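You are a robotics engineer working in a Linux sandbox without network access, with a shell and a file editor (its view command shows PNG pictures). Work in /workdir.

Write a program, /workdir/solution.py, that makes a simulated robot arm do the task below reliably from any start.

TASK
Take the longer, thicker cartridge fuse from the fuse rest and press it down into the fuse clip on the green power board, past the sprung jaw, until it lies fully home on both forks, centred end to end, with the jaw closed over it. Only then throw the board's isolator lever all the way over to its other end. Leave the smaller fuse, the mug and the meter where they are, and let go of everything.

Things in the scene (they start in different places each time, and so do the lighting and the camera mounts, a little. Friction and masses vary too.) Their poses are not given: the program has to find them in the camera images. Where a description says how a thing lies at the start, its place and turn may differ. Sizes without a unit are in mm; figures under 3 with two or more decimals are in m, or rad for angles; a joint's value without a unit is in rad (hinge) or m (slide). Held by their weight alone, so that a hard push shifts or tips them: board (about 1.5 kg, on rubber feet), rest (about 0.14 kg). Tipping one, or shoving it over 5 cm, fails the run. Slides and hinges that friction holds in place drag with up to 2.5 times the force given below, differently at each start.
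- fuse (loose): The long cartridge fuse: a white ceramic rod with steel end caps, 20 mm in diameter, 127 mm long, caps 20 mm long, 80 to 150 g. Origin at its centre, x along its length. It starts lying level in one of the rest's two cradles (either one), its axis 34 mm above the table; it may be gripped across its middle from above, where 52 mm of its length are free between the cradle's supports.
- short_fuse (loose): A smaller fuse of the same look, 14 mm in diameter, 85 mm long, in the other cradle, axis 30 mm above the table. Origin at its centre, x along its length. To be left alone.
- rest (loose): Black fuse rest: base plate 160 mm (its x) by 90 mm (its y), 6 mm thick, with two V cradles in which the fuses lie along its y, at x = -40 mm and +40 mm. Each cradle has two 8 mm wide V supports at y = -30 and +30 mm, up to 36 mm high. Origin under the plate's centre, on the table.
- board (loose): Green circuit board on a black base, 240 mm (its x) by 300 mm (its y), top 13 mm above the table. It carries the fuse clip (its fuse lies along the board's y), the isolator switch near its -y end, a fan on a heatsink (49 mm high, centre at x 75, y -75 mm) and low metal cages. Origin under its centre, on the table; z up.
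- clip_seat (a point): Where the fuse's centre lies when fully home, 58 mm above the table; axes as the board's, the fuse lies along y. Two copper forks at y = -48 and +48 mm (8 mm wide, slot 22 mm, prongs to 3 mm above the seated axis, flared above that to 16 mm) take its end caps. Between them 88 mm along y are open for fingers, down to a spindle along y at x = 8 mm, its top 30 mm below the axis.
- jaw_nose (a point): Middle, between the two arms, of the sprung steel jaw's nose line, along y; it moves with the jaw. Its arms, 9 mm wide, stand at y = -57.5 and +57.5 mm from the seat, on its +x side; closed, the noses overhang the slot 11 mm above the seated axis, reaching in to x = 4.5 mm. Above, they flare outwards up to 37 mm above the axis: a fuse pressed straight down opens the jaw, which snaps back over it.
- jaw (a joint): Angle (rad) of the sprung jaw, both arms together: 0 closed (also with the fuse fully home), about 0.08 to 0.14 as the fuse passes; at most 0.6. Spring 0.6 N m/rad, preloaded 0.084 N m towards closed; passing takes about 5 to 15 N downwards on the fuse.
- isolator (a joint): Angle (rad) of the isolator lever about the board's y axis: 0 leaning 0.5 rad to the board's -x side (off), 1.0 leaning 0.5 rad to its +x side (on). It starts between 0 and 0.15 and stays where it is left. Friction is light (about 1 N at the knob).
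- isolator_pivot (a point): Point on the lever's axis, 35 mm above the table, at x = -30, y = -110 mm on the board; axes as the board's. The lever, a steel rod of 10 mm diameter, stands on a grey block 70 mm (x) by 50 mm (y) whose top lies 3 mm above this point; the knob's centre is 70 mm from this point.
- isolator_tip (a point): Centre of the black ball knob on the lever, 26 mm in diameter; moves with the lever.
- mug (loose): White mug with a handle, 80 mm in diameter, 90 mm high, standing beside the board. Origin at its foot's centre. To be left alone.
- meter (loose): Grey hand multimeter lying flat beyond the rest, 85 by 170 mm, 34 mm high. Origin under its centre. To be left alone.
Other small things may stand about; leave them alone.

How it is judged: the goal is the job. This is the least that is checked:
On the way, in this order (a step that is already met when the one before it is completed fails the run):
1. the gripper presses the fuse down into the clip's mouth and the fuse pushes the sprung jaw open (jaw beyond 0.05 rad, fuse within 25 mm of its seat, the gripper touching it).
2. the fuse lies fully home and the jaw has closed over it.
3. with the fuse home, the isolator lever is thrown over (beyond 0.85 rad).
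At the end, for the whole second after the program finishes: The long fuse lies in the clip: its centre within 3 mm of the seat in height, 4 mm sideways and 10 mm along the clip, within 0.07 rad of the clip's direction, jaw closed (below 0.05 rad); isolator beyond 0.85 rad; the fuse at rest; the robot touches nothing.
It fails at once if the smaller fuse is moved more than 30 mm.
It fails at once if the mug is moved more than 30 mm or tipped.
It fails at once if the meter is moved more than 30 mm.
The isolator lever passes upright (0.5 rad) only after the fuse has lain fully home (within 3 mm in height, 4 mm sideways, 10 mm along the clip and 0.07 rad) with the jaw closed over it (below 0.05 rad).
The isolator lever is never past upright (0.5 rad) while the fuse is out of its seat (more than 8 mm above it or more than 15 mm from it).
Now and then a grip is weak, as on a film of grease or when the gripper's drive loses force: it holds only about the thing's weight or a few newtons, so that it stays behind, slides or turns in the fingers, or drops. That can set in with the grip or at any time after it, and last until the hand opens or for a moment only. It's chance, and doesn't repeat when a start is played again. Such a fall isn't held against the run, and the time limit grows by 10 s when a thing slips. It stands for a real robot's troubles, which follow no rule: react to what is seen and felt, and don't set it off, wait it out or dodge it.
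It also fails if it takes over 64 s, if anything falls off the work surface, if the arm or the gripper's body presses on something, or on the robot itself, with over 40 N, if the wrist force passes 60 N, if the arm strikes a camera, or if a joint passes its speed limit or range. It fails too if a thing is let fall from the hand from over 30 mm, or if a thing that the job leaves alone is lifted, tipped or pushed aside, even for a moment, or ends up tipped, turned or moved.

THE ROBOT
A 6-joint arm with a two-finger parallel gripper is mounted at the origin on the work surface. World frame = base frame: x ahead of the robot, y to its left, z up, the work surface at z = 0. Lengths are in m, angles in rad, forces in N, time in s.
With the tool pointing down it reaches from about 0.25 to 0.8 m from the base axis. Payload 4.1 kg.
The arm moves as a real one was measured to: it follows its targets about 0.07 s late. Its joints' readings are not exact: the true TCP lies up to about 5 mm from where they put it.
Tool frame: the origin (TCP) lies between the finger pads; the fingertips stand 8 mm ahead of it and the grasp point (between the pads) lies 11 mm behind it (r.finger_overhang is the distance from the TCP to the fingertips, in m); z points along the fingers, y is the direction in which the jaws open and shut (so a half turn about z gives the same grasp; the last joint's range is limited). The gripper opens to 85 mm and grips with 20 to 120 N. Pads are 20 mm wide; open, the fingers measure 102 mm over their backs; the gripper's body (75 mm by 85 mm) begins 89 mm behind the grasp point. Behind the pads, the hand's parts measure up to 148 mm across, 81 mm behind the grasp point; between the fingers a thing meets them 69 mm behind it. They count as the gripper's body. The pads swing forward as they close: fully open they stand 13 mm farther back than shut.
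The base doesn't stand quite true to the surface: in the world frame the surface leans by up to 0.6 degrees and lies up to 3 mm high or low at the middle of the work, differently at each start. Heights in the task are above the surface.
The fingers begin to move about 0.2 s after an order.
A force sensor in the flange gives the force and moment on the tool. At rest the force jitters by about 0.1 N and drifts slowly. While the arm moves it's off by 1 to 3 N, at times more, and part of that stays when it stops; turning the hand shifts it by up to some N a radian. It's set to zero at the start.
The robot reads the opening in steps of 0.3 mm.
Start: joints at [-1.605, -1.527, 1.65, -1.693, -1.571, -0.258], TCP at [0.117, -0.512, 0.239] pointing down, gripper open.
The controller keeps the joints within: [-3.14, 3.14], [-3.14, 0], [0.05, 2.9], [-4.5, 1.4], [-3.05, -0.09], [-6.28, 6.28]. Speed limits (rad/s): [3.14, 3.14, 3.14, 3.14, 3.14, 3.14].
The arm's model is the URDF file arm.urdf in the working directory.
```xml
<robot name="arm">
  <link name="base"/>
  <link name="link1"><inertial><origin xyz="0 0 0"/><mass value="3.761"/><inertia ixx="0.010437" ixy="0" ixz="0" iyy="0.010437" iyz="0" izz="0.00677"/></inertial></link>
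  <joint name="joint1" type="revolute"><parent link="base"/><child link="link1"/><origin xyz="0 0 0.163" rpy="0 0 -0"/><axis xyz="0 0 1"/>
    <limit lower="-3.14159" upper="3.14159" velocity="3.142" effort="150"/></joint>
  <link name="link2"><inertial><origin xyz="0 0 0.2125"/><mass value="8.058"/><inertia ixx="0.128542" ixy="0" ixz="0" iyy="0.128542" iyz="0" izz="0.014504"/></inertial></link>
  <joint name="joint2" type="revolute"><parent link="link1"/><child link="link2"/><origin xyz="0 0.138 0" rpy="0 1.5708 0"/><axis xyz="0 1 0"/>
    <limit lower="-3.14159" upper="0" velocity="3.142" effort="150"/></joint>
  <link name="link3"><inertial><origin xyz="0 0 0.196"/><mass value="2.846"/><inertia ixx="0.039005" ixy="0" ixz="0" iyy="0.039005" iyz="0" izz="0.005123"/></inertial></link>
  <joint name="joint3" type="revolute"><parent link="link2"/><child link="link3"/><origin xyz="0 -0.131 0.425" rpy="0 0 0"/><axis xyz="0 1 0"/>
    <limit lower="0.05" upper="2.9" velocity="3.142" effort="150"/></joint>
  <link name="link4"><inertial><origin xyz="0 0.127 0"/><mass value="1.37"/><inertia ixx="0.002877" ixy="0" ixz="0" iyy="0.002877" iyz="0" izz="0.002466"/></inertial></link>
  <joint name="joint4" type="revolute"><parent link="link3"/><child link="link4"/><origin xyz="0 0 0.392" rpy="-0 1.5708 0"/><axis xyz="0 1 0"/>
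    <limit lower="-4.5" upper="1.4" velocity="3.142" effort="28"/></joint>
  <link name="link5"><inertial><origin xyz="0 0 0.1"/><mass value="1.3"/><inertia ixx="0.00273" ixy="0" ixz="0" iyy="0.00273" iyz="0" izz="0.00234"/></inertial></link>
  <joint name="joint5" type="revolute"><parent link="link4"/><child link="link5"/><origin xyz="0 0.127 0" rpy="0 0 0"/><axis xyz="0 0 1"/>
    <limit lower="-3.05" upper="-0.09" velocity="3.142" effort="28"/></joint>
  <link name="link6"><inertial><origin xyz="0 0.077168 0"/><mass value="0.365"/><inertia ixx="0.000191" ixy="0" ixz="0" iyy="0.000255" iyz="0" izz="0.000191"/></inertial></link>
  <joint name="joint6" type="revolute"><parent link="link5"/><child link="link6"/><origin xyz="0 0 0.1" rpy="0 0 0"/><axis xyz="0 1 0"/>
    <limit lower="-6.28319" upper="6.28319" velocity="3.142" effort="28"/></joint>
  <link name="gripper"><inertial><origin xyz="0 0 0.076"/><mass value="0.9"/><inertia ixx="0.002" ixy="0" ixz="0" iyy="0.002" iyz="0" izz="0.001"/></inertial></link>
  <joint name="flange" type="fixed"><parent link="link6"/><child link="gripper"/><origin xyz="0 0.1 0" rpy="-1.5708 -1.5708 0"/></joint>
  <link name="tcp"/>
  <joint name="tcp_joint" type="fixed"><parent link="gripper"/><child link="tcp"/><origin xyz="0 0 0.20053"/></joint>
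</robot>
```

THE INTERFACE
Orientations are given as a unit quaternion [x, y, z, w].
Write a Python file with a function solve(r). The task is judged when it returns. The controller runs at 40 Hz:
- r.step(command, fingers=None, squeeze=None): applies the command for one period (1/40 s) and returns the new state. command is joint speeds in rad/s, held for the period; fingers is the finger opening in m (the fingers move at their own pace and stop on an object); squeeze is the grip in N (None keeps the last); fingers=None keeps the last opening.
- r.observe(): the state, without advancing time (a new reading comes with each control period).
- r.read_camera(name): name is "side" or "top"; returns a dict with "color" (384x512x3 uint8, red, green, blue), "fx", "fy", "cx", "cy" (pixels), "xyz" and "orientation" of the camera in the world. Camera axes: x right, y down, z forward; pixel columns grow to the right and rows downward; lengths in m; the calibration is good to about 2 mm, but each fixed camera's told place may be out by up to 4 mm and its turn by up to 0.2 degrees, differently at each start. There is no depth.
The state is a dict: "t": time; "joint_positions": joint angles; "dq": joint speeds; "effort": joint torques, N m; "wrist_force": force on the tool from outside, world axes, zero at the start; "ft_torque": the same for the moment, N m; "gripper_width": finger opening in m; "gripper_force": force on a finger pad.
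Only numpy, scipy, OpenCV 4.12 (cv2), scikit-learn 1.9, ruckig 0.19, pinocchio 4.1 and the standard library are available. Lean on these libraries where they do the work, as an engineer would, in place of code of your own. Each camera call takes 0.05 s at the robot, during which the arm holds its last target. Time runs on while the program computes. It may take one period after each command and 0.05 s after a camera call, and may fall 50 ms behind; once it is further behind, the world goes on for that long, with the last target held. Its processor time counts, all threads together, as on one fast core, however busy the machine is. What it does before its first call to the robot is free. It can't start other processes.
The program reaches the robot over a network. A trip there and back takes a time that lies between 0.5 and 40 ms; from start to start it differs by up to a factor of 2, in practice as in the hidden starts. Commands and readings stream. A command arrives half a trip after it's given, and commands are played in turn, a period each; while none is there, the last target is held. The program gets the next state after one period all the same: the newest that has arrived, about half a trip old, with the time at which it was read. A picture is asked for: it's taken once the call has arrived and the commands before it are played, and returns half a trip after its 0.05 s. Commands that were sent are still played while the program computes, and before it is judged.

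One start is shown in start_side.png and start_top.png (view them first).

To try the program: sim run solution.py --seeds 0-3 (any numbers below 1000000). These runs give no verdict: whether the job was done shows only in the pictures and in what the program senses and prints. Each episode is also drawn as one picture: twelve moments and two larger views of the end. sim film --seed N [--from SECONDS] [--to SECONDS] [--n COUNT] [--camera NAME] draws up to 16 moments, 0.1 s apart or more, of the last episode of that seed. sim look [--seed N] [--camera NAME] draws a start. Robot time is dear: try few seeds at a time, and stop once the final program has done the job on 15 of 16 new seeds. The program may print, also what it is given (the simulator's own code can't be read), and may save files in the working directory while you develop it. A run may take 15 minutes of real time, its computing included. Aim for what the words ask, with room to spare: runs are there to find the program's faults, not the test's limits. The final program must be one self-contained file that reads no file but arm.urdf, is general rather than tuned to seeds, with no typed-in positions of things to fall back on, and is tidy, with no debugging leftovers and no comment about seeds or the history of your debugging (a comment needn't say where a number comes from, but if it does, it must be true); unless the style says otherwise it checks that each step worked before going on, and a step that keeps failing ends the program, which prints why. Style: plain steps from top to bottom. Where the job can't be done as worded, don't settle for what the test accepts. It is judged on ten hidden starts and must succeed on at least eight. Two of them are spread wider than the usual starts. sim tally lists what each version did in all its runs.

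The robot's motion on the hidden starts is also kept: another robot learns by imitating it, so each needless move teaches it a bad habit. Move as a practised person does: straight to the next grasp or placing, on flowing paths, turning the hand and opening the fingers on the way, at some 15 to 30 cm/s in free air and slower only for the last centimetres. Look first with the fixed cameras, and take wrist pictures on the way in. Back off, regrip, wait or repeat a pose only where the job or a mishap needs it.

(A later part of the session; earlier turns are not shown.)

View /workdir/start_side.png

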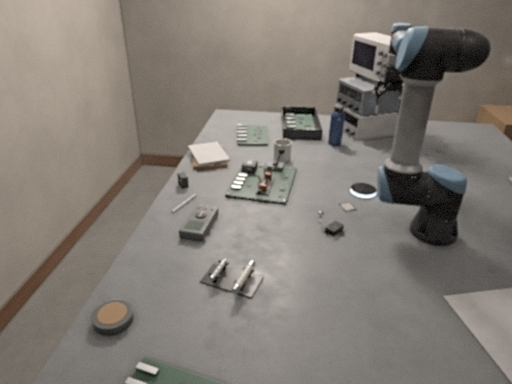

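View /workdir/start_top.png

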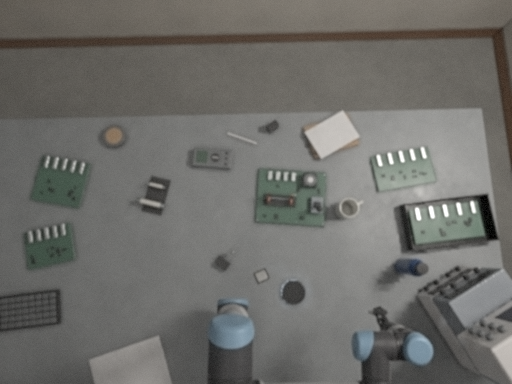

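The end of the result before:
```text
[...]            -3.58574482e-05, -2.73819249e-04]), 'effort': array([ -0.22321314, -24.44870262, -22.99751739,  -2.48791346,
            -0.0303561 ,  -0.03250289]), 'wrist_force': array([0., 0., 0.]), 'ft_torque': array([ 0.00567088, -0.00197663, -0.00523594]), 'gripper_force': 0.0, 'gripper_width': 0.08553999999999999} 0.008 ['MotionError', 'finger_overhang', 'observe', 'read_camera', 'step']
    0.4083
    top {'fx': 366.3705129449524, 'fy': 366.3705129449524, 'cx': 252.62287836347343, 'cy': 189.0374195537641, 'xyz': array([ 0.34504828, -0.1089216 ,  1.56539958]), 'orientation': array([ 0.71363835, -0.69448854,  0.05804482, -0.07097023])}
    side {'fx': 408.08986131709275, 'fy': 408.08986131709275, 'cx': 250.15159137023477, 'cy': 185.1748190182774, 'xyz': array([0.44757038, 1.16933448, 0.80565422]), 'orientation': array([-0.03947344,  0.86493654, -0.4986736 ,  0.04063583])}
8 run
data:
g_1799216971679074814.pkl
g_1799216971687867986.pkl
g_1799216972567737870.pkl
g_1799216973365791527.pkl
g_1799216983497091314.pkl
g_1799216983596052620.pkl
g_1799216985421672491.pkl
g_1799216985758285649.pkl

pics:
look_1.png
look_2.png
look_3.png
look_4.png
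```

```bash
cd /workdir; cat > v1.py <<'E'
import numpy as np, pickle, glob, cv2
xs=[.37038,.36819,.36197,.36230,.36506,.36429,.40328,.34505]
import os
for f in glob.glob('data/g_*.pkl'):
    d=pickle.load(open(f,'rb')); i=np.argmin(abs(np.array(xs)-d['top'][0]['xyz'][0])); os.rename(f,f'data/s{i}.pkl')
E
python v1.py; cat > v2.py <<'E'
import numpy as np, pickle, cv2
ims=[]
for i in range(8):
    d=pickle.load(open(f'data/s{i}.pkl','rb'))
    a=np.array([x['color'] for x in d['top']],float); print(a.std(0,ddof=1).mean(), a.mean())
    m=a.mean(0)[120:280,100:380]
    ims.append(cv2.resize(m,None,fx=3,fy=3,interpolation=cv2.INTER_CUBIC))
cv2.imwrite('pics/t.png',np.vstack([np.hstack(ims[i:i+2]) for i in range(0,8,2)])[...,::-1])
E
python v2.py
```

View /workdir/pics/t.png

```text
1.7174830814099415 122.23639848497179
1.599898124881491 132.49400753445096
1.8946311816547257 107.20620897081163
1.8577184329408598 110.86067581176758
1.7886193892070992 116.0654674106174
1.8667699986905906 109.29975255330403
1.7437816076286639 120.13854938083225
1.8254395192876762 113.40651067097981
[ WARN:0@3.737] global loadsave.cpp:1063 imwrite_ Unsupported depth image for selected encoder is fallbacked to CV_8U.
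```

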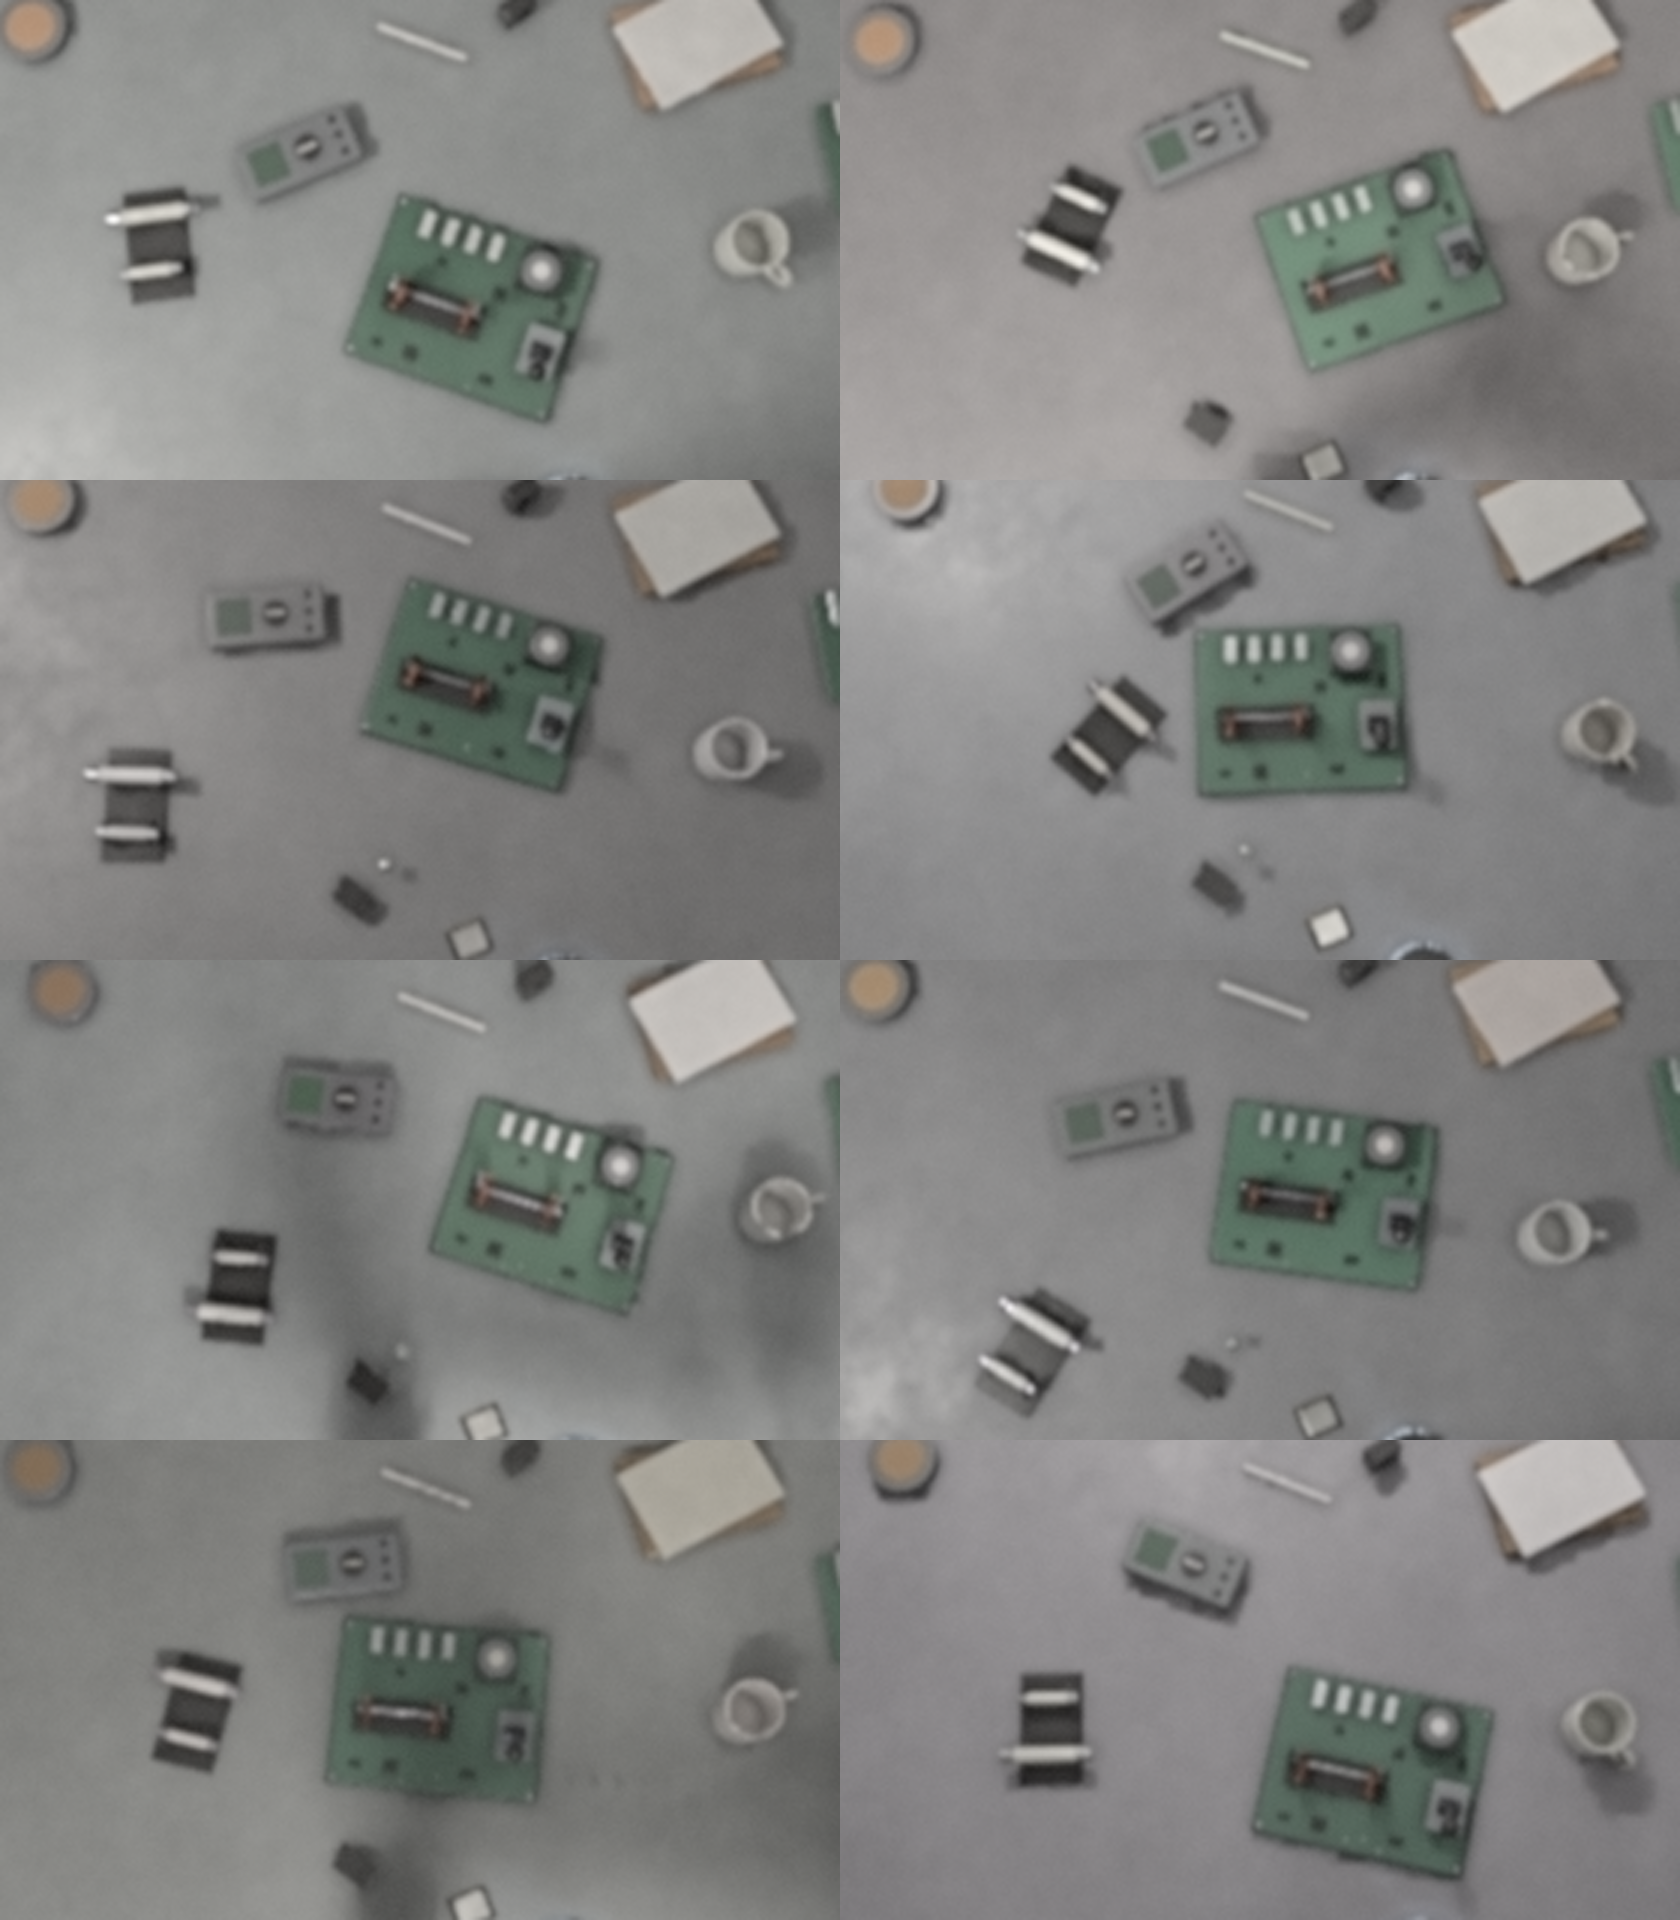

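```bash
cd /workdir; cat > v2.py <<'E'
import numpy as np, pickle, cv2
ims=[]
for i in range(8):
    d=pickle.load(open(f'data/s{i}.pkl','rb'))
    a=np.array([x['color'] for x in d['side']],float)
    m=a.mean(0)[155:315,185:345]
    ims.append(cv2.resize(m,None,fx=5,fy=5,interpolation=cv2.INTER_CUBIC))
cv2.imwrite('pics/t.png',np.clip(np.vstack([np.hstack(ims[i:i+2]) for i in range(0,4,2)])[...,::-1]*1.3,0,255).astype('u1'))
E
python v2.py
```

View /workdir/pics/t.png

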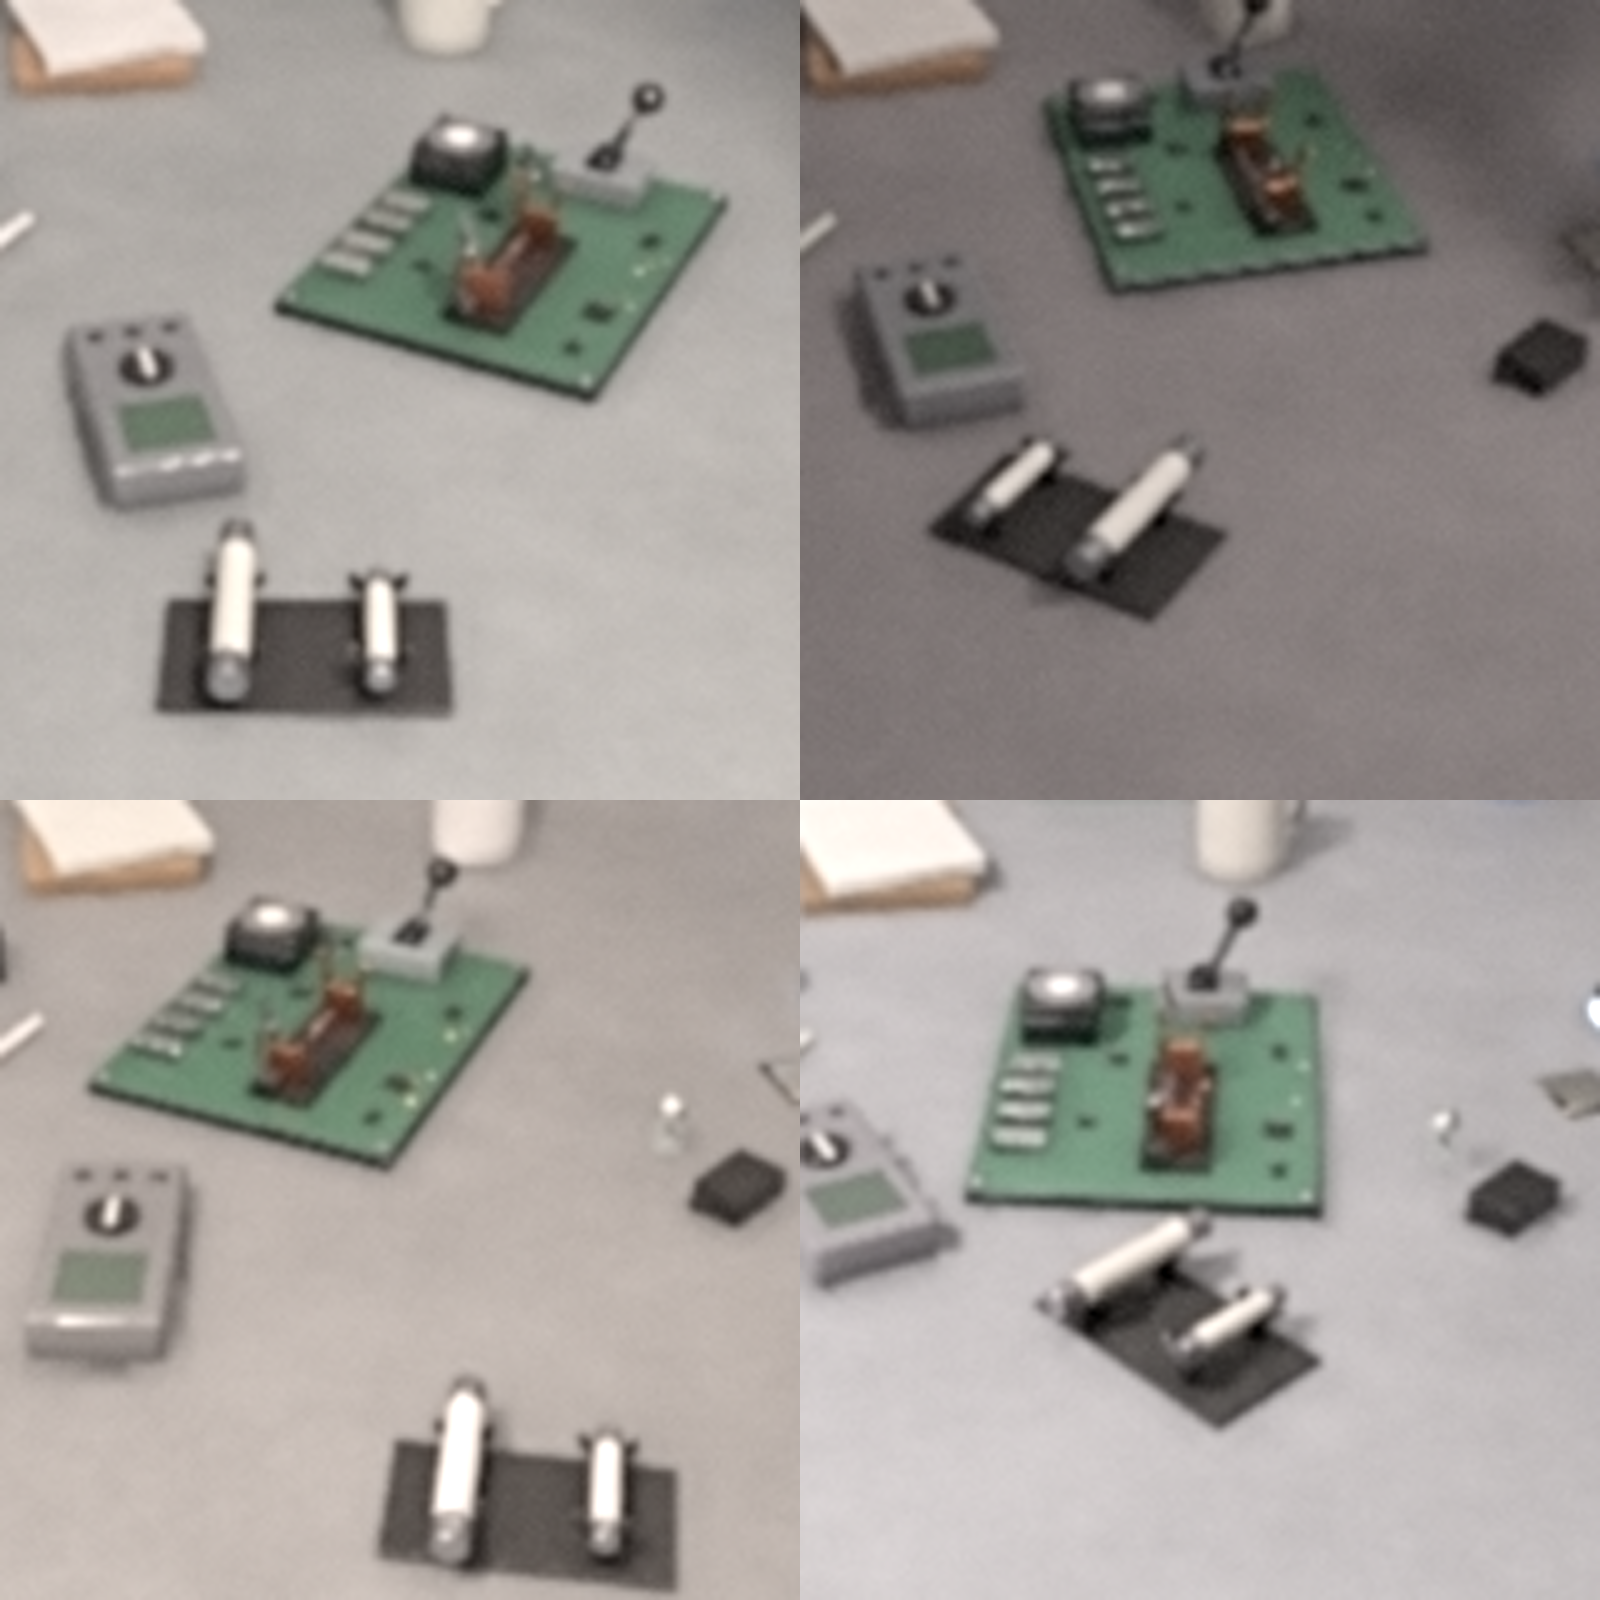

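```bash
cd /workdir; cat > vis0.py <<'E'
import numpy as np, pickle, cv2
from scipy.spatial.transform import Rotation as Rot
from scipy.optimize import least_squares
from scipy.ndimage import map_coordinates
class View:
    def __init__(s,fr):
        f=fr[0]; s.img=np.mean([x['color'] for x in fr],0).astype('f4'); s.f=np.array([f['fx'],f['fy']]); s.c=np.array([f['cx'],f['cy']]); s.p=np.array(f['xyz']); s.R=Rot.from_quat(f['orientation']).as_matrix()
    def project(s,P):
        q=(P-s.p)@s.R; return q[...,:2]/q[...,2:]*s.f+s.c
    def lift(s,uv,z):
        d=np.concatenate([(uv-s.c)/s.f,np.ones(uv.shape[:-1]+(1,))],-1)@s.R.T
        return s.p+d*((z-s.p[2])/d[...,2:])
def place(pose,P):
    c,s=np.cos(pose[2]),np.sin(pose[2]); P=np.asarray(P,float)
    return P@np.array([[c,s,0],[-s,c,0],[0,0,1]])+[pose[0],pose[1],0]
def green(img): return (img[...,1]-(img[...,0]+img[...,2])/2)/(img.sum(-1)/3+10)
def coarse(v):
    g=green(v.img); m=(g>0.15).astype('u1'); m=cv2.morphologyEx(m,cv2.MORPH_CLOSE,np.ones((3,3)))
    best=[]
    for c in cv2.findContours(m,cv2.RETR_EXTERNAL,cv2.CHAIN_APPROX_NONE)[0]:
        if len(c)<80: continue
        P=v.lift(c[:,0].astype(float),.013)[:,:2]
        (x,y),(w,h),a=cv2.minAreaRect((P*1000).astype('f4')); a=np.radians(a)
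        if w>h: w,h,a=h,w,a+np.pi/2
        a=(a+np.pi/2)%np.pi-np.pi/2
        best.append((abs(w-240)+abs(h-300),x/1e3,y/1e3,a))
    return np.array(min(best)[1:])
def fit(v,pose,free=True):
    g=v.img[...,1]-(v.img[...,0]+v.img[...,2])/2
    pts=[];ids=[]
    for k,(ax,sg) in enumerate([(0,1),(0,-1),(1,1),(1,-1)]):
        H=[.12,.15]
        for t in np.linspace(-.88,.88,40):
            s=np.linspace(-.014,.014,57)*(1 if v.p[2]>1 or ax==0 else 1.6)
            L=np.zeros((57,3));L[:,2]=.013;L[:,ax]=sg*(H[ax]+s);L[:,1-ax]=t*H[1-ax]
            W=place(pose,L);uv=v.project(W);p=map_coordinates(g,uv.T[::-1],order=1)
            a,b=p[:8].mean(),p[-8:].mean()
            if a-b<10: continue
            fr=((p-b)/(a-b)).mean(); pts.append(W[0]+(W[-1]-W[0])*(fr*57-.5)/56); ids.append((ax,sg))
    pts=np.array(pts);ids=np.array(ids)
    def res(x):
        c,s=np.cos(x[2]),np.sin(x[2]);L=(pts[:,:2]-x[:2])@np.array([[c,-s],[s,c]])
        return (L[np.arange(len(L)),ids[:,0]]*ids[:,1]-x[3:][ids[:,0]])*1e3
    r=least_squares(res,np.r_[pose,.12,.15],loss='soft_l1',f_scale=.5)
    return r.x,np.median(abs(r.fun))
if __name__=='__main__':
    np.set_printoptions(precision=1,suppress=True)
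    acc=[];acc2=[]
    for i in range(8):
        d=pickle.load(open(f'data/s{i}.pkl','rb')); T,S=View(d['top']),View(d['side'])
        p=coarse(T); a,e=fit(T,p); a,e=fit(T,a[:3]); b,e2=fit(S,a[:3]); b,e2=fit(S,b[:3])
        print(i,a*1e3,round(e,2),(b-a)[:3]*1e3,b[3:]*1e3,round(e2,2))
        X,Y=np.meshgrid(np.arange(-170,170,.5),np.arange(-140,140,.5))
        row=[]
        for z in (.013,.058):
            uv=T.project(place(a,np.stack([-Y/1e3,-X/1e3,X*0+z],-1))).astype('f4')
            row.append(cv2.remap(T.img,uv[...,0],uv[...,1],cv2.INTER_CUBIC))
        acc.append(np.hstack(row))
    m=np.clip(np.mean(acc,0)*1.5,0,255).astype('u1').copy()
    for o in (0,680):
        for k in range(-150,151,50):
            cv2.line(m,(o+340+2*k,0),(o+340+2*k,560),(255,255,0),1); cv2.line(m,(0,280+2*k),(1360,280+2*k),(255,255,0),1)
    cv2.imwrite('pics/t.png',m[...,::-1])
E
python vis0.py
```

View /workdir/pics/t.png

```text
0 [ 495.  -116.2 -348.3  119.1  149.4] 0.2 [-4.6  1.5 13.3] [119.  148.5] 0.43
Traceback (most recent call last):
  File "/workdir/vis0.py", line 51, in <module>
    p=coarse(T); a,e=fit(T,p); a,e=fit(T,a[:3]); b,e2=fit(S,a[:3]); b,e2=fit(S,b[:3])
                                   ~~~^^^^^^^^^
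  File "/workdir/vis0.py", line 44, in fit
    r=least_squares(res,np.r_[pose,.12,.15],loss='soft_l1',f_scale=.5)
  File "/workdir/vis0.py", line 42, in res
    c,s=np.cos(x[2]),np.sin(x[2]);L=(pts[:,:2]-x[:2])@np.array([[c,-s],[s,c]])
                                     ~~~^^^^^^
IndexError: too many indices for array: array is 1-dimensional, but 2 were indexed
```

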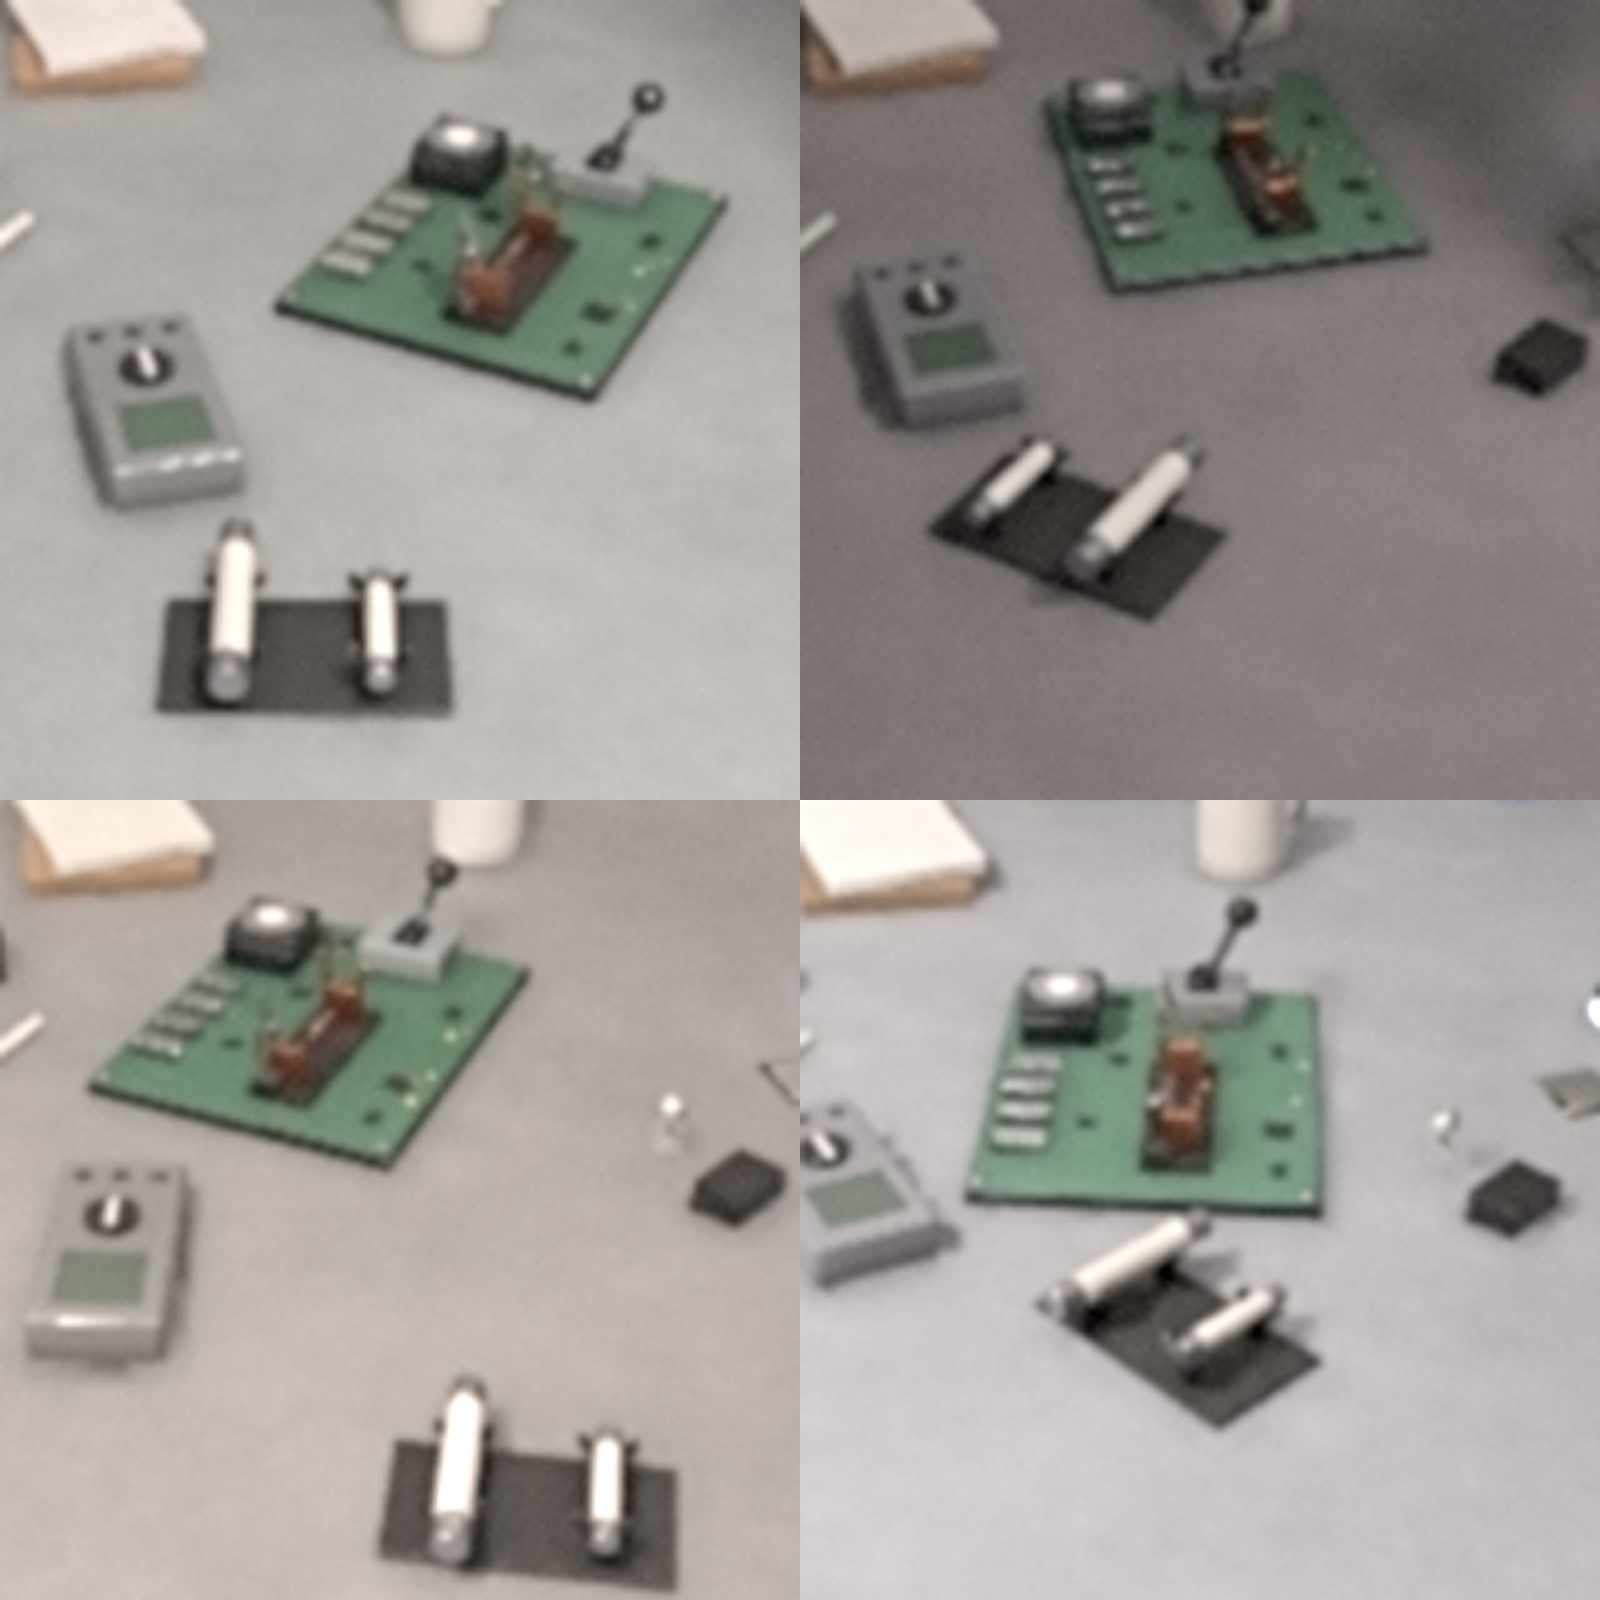

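```bash
cd /workdir; python - <<'E'
s=open('vis0.py').read()
s=s.replace("best.append((abs(w-240)+abs(h-300),x/1e3,y/1e3,a))","mm=np.zeros(m.shape,'u1');cv2.drawContours(mm,[cv2.convexHull(c)],0,1,-1);cu=((v.img[...,0]-v.img[...,1]>12)&(mm>0)).sum();print('   ',round(x),round(y),round(w),round(h),cu);best.append((-cu,x/1e3,y/1e3,a))")
open('vis0.py','w').write(s)
E
python vis0.py
```

View /workdir/pics/t.png

```text
    482 -931 134 297 0
    497 -111 207 267 53
    689 761 135 204 0
    720 -760 136 241 0
0 [ 495.  -116.2 -348.3  119.1  149.4] 0.2 [-4.6  1.5 13.3] [119.  148.5] 0.43
    413 788 135 185 0
    466 -173 68 167 0
    476 -916 164 315 0
    574 -132 103 169 0
    692 759 176 206 0
    713 -750 138 242 0
Traceback (most recent call last):
  File "/workdir/vis0.py", line 51, in <module>
    p=coarse(T); a,e=fit(T,p); a,e=fit(T,a[:3]); b,e2=fit(S,a[:3]); b,e2=fit(S,b[:3])
                     ~~~^^^^^
  File "/workdir/vis0.py", line 44, in fit
    r=least_squares(res,np.r_[pose,.12,.15],loss='soft_l1',f_scale=.5)
  File "/workdir/vis0.py", line 42, in res
    c,s=np.cos(x[2]),np.sin(x[2]);L=(pts[:,:2]-x[:2])@np.array([[c,-s],[s,c]])
                                     ~~~^^^^^^
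IndexError: too many indices for array: array is 1-dimensional, but 2 were indexed
```

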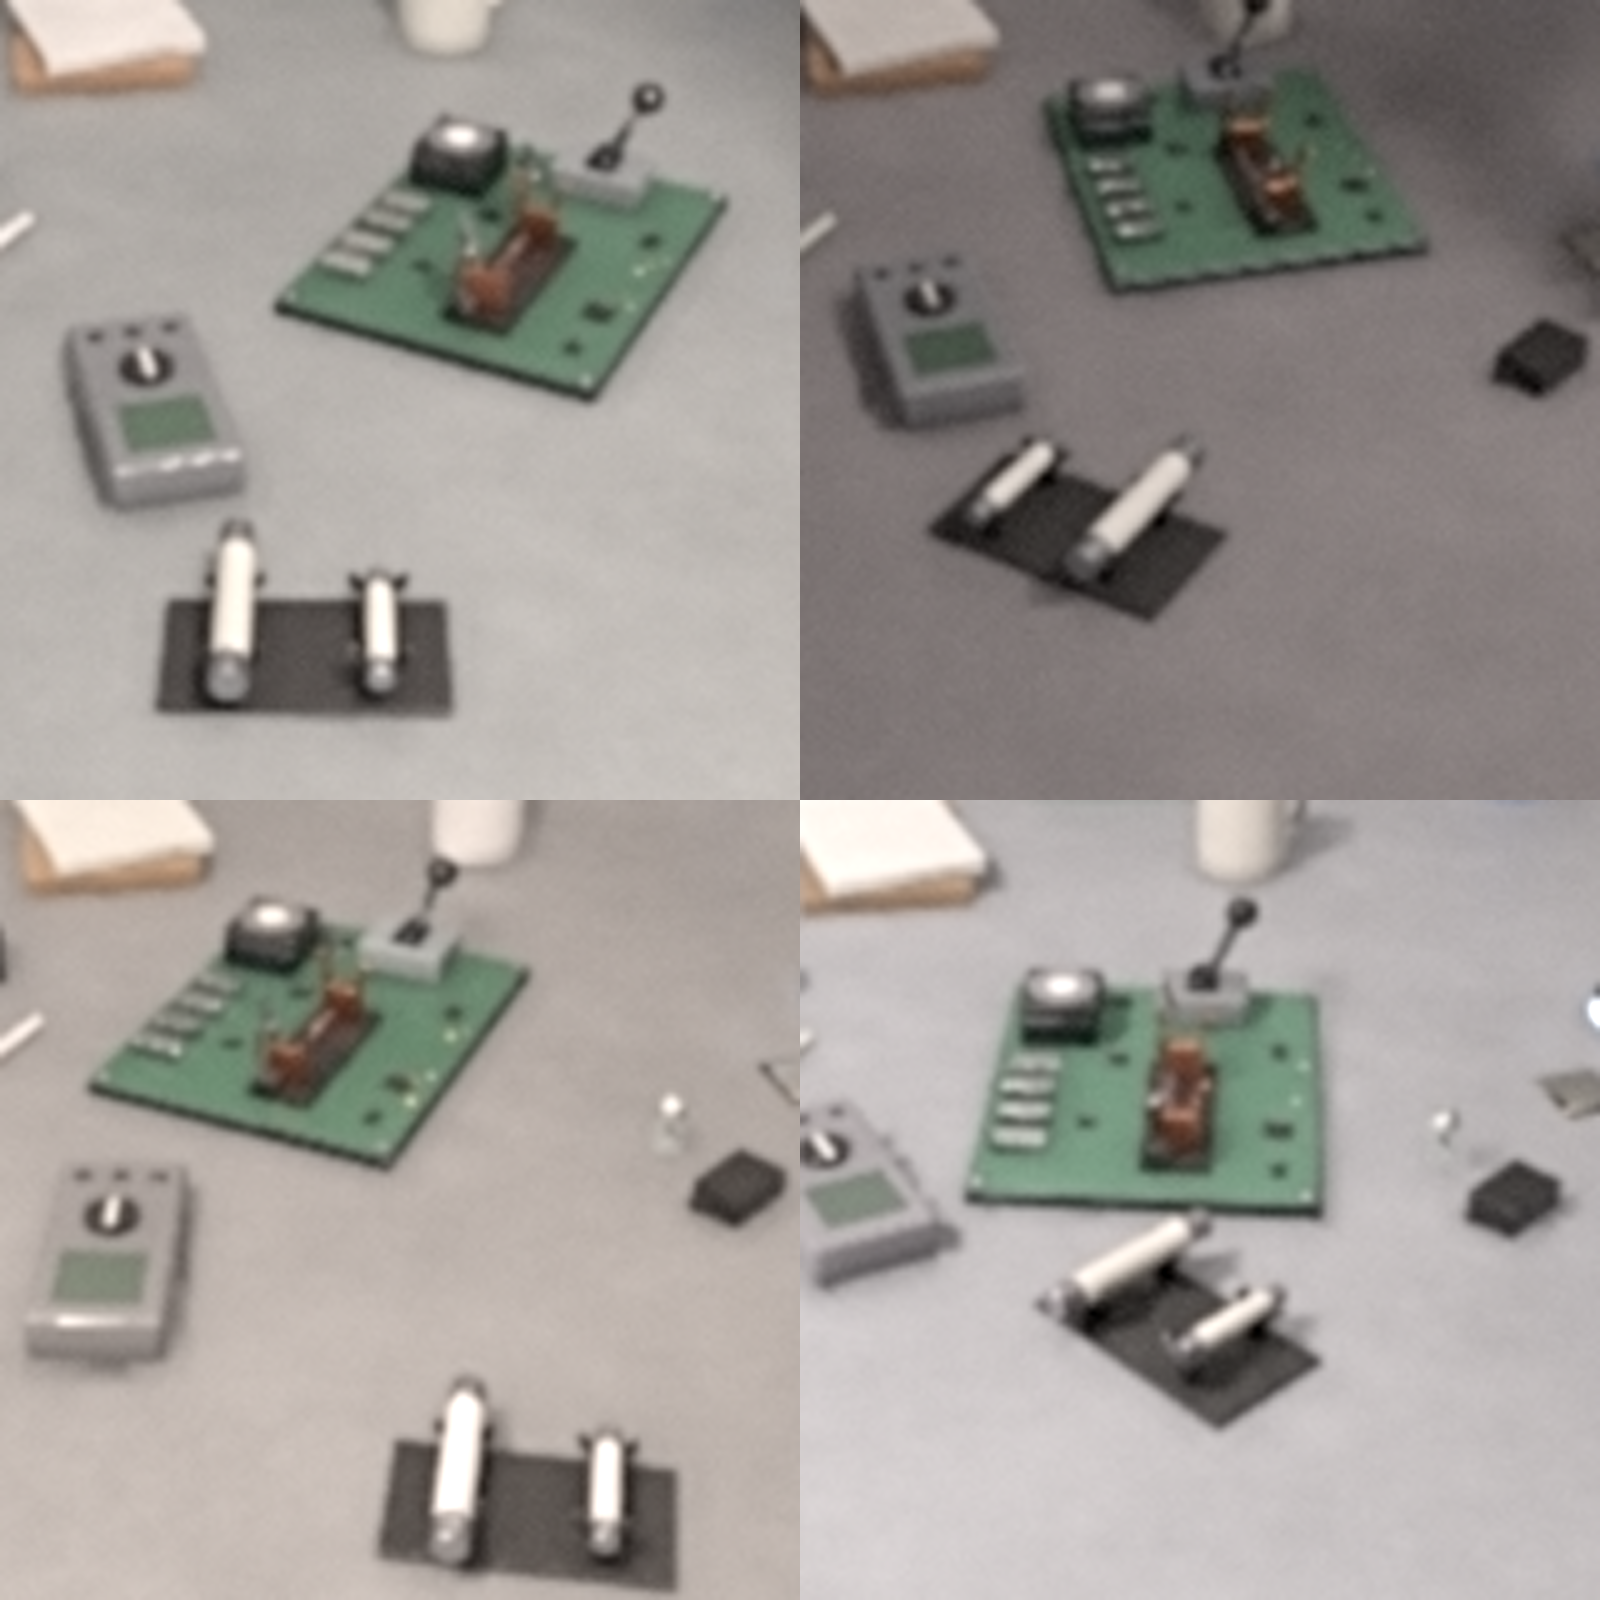

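```bash
cd /workdir; python - <<'E'
s=open('vis0.py').read()
s=s.replace("s.f=np.array","s.img*=120/np.median(s.img[130:330,130:380].reshape(-1,3),0); s.f=np.array").replace("g>0.15","g>0.08")
open('vis0.py','w').write(s)
E
python vis0.py 2>&1 | tail -50
```

```text
    718 -763 159 261 0
    694 745 190 224 0
3 [583.9 -76.2  58.  119.3 149.2] 0.2 [ 0.   4.3 -4.4] [119.4 149.6] 0.53
    418 777 157 200 0
    474 -928 175 325 0
    586 -218 235 297 33
    715 -762 160 260 0
    697 747 196 219 0
4 [ 586.8 -218.1 -294.   119.5  149.4] 0.17 [3.1 5.  0.2] [118.4 150.1] 0.32
    421 781 149 206 0
    477 -922 173 318 0
    587 -134 237 301 19
    702 751 201 228 0
    714 -757 161 264 0
5 [ 587.3 -134.1 -155.4  119.2  149.3] 0.16 [2.  5.  4.8] [119.1 148.8] 0.37
    417 778 160 202 0
    482 -932 176 324 0
    552 -75 232 294 0
    720 -764 157 259 0
    697 748 201 220 0
Traceback (most recent call last):
  File "/workdir/vis0.py", line 51, in <module>
    p=coarse(T); a,e=fit(T,p); a,e=fit(T,a[:3]); b,e2=fit(S,a[:3]); b,e2=fit(S,b[:3])
                     ~~~^^^^^
  File "/workdir/vis0.py", line 44, in fit
    r=least_squares(res,np.r_[pose,.12,.15],loss='soft_l1',f_scale=.5)
  File "/workdir/vis0.py", line 42, in res
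    c,s=np.cos(x[2]),np.sin(x[2]);L=(pts[:,:2]-x[:2])@np.array([[c,-s],[s,c]])
                                     ~~~^^^^^^
IndexError: too many indices for array: array is 1-dimensional, but 2 were indexed
```

```bash
cd /workdir; python - <<'E'
import re
s=open('vis0.py').read()
s=s.replace("print('   ',round(x),round(y),round(w),round(h),cu);best.append((-cu,","best.append((abs(w-240)+abs(h-300),")
open('vis0.py','w').write(s)
E
python vis0.py 2>&1 | tail -50
```

View /workdir/pics/t.png

```text
0 [ 494.1 -118.  -342.8  119.2  149.4] 0.17 [-3.9  2.7  8.4] [119.  148.7] 0.41
1 [ 557.4 -201.4  313.7  119.4  149.3] 0.17 [ 2.4 -2.8  3.2] [120.1 148.6] 0.51
2 [ 645.  -135.3 -287.3  119.4  149.4] 0.19 [1.  8.8 1.9] [119.2 149.1] 0.42
3 [583.9 -76.2  58.  119.3 149.2] 0.2 [ 0.   4.3 -4.4] [119.4 149.6] 0.53
4 [ 586.8 -218.1 -294.   119.5  149.4] 0.17 [3.1 5.  0.2] [118.4 150.1] 0.32
5 [ 587.3 -134.1 -155.4  119.2  149.3] 0.16 [2.  5.  4.8] [119.1 148.8] 0.37
Traceback (most recent call last):
  File "/workdir/vis0.py", line 51, in <module>
    p=coarse(T); a,e=fit(T,p); a,e=fit(T,a[:3]); b,e2=fit(S,a[:3]); b,e2=fit(S,b[:3])
                                                                         ~~~^^^^^^^^^
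  File "/workdir/vis0.py", line 44, in fit
    r=least_squares(res,np.r_[pose,.12,.15],loss='soft_l1',f_scale=.5)
  File "/workdir/vis0.py", line 42, in res
    c,s=np.cos(x[2]),np.sin(x[2]);L=(pts[:,:2]-x[:2])@np.array([[c,-s],[s,c]])
                                     ~~~^^^^^^
IndexError: too many indices for array: array is 1-dimensional, but 2 were indexed
```

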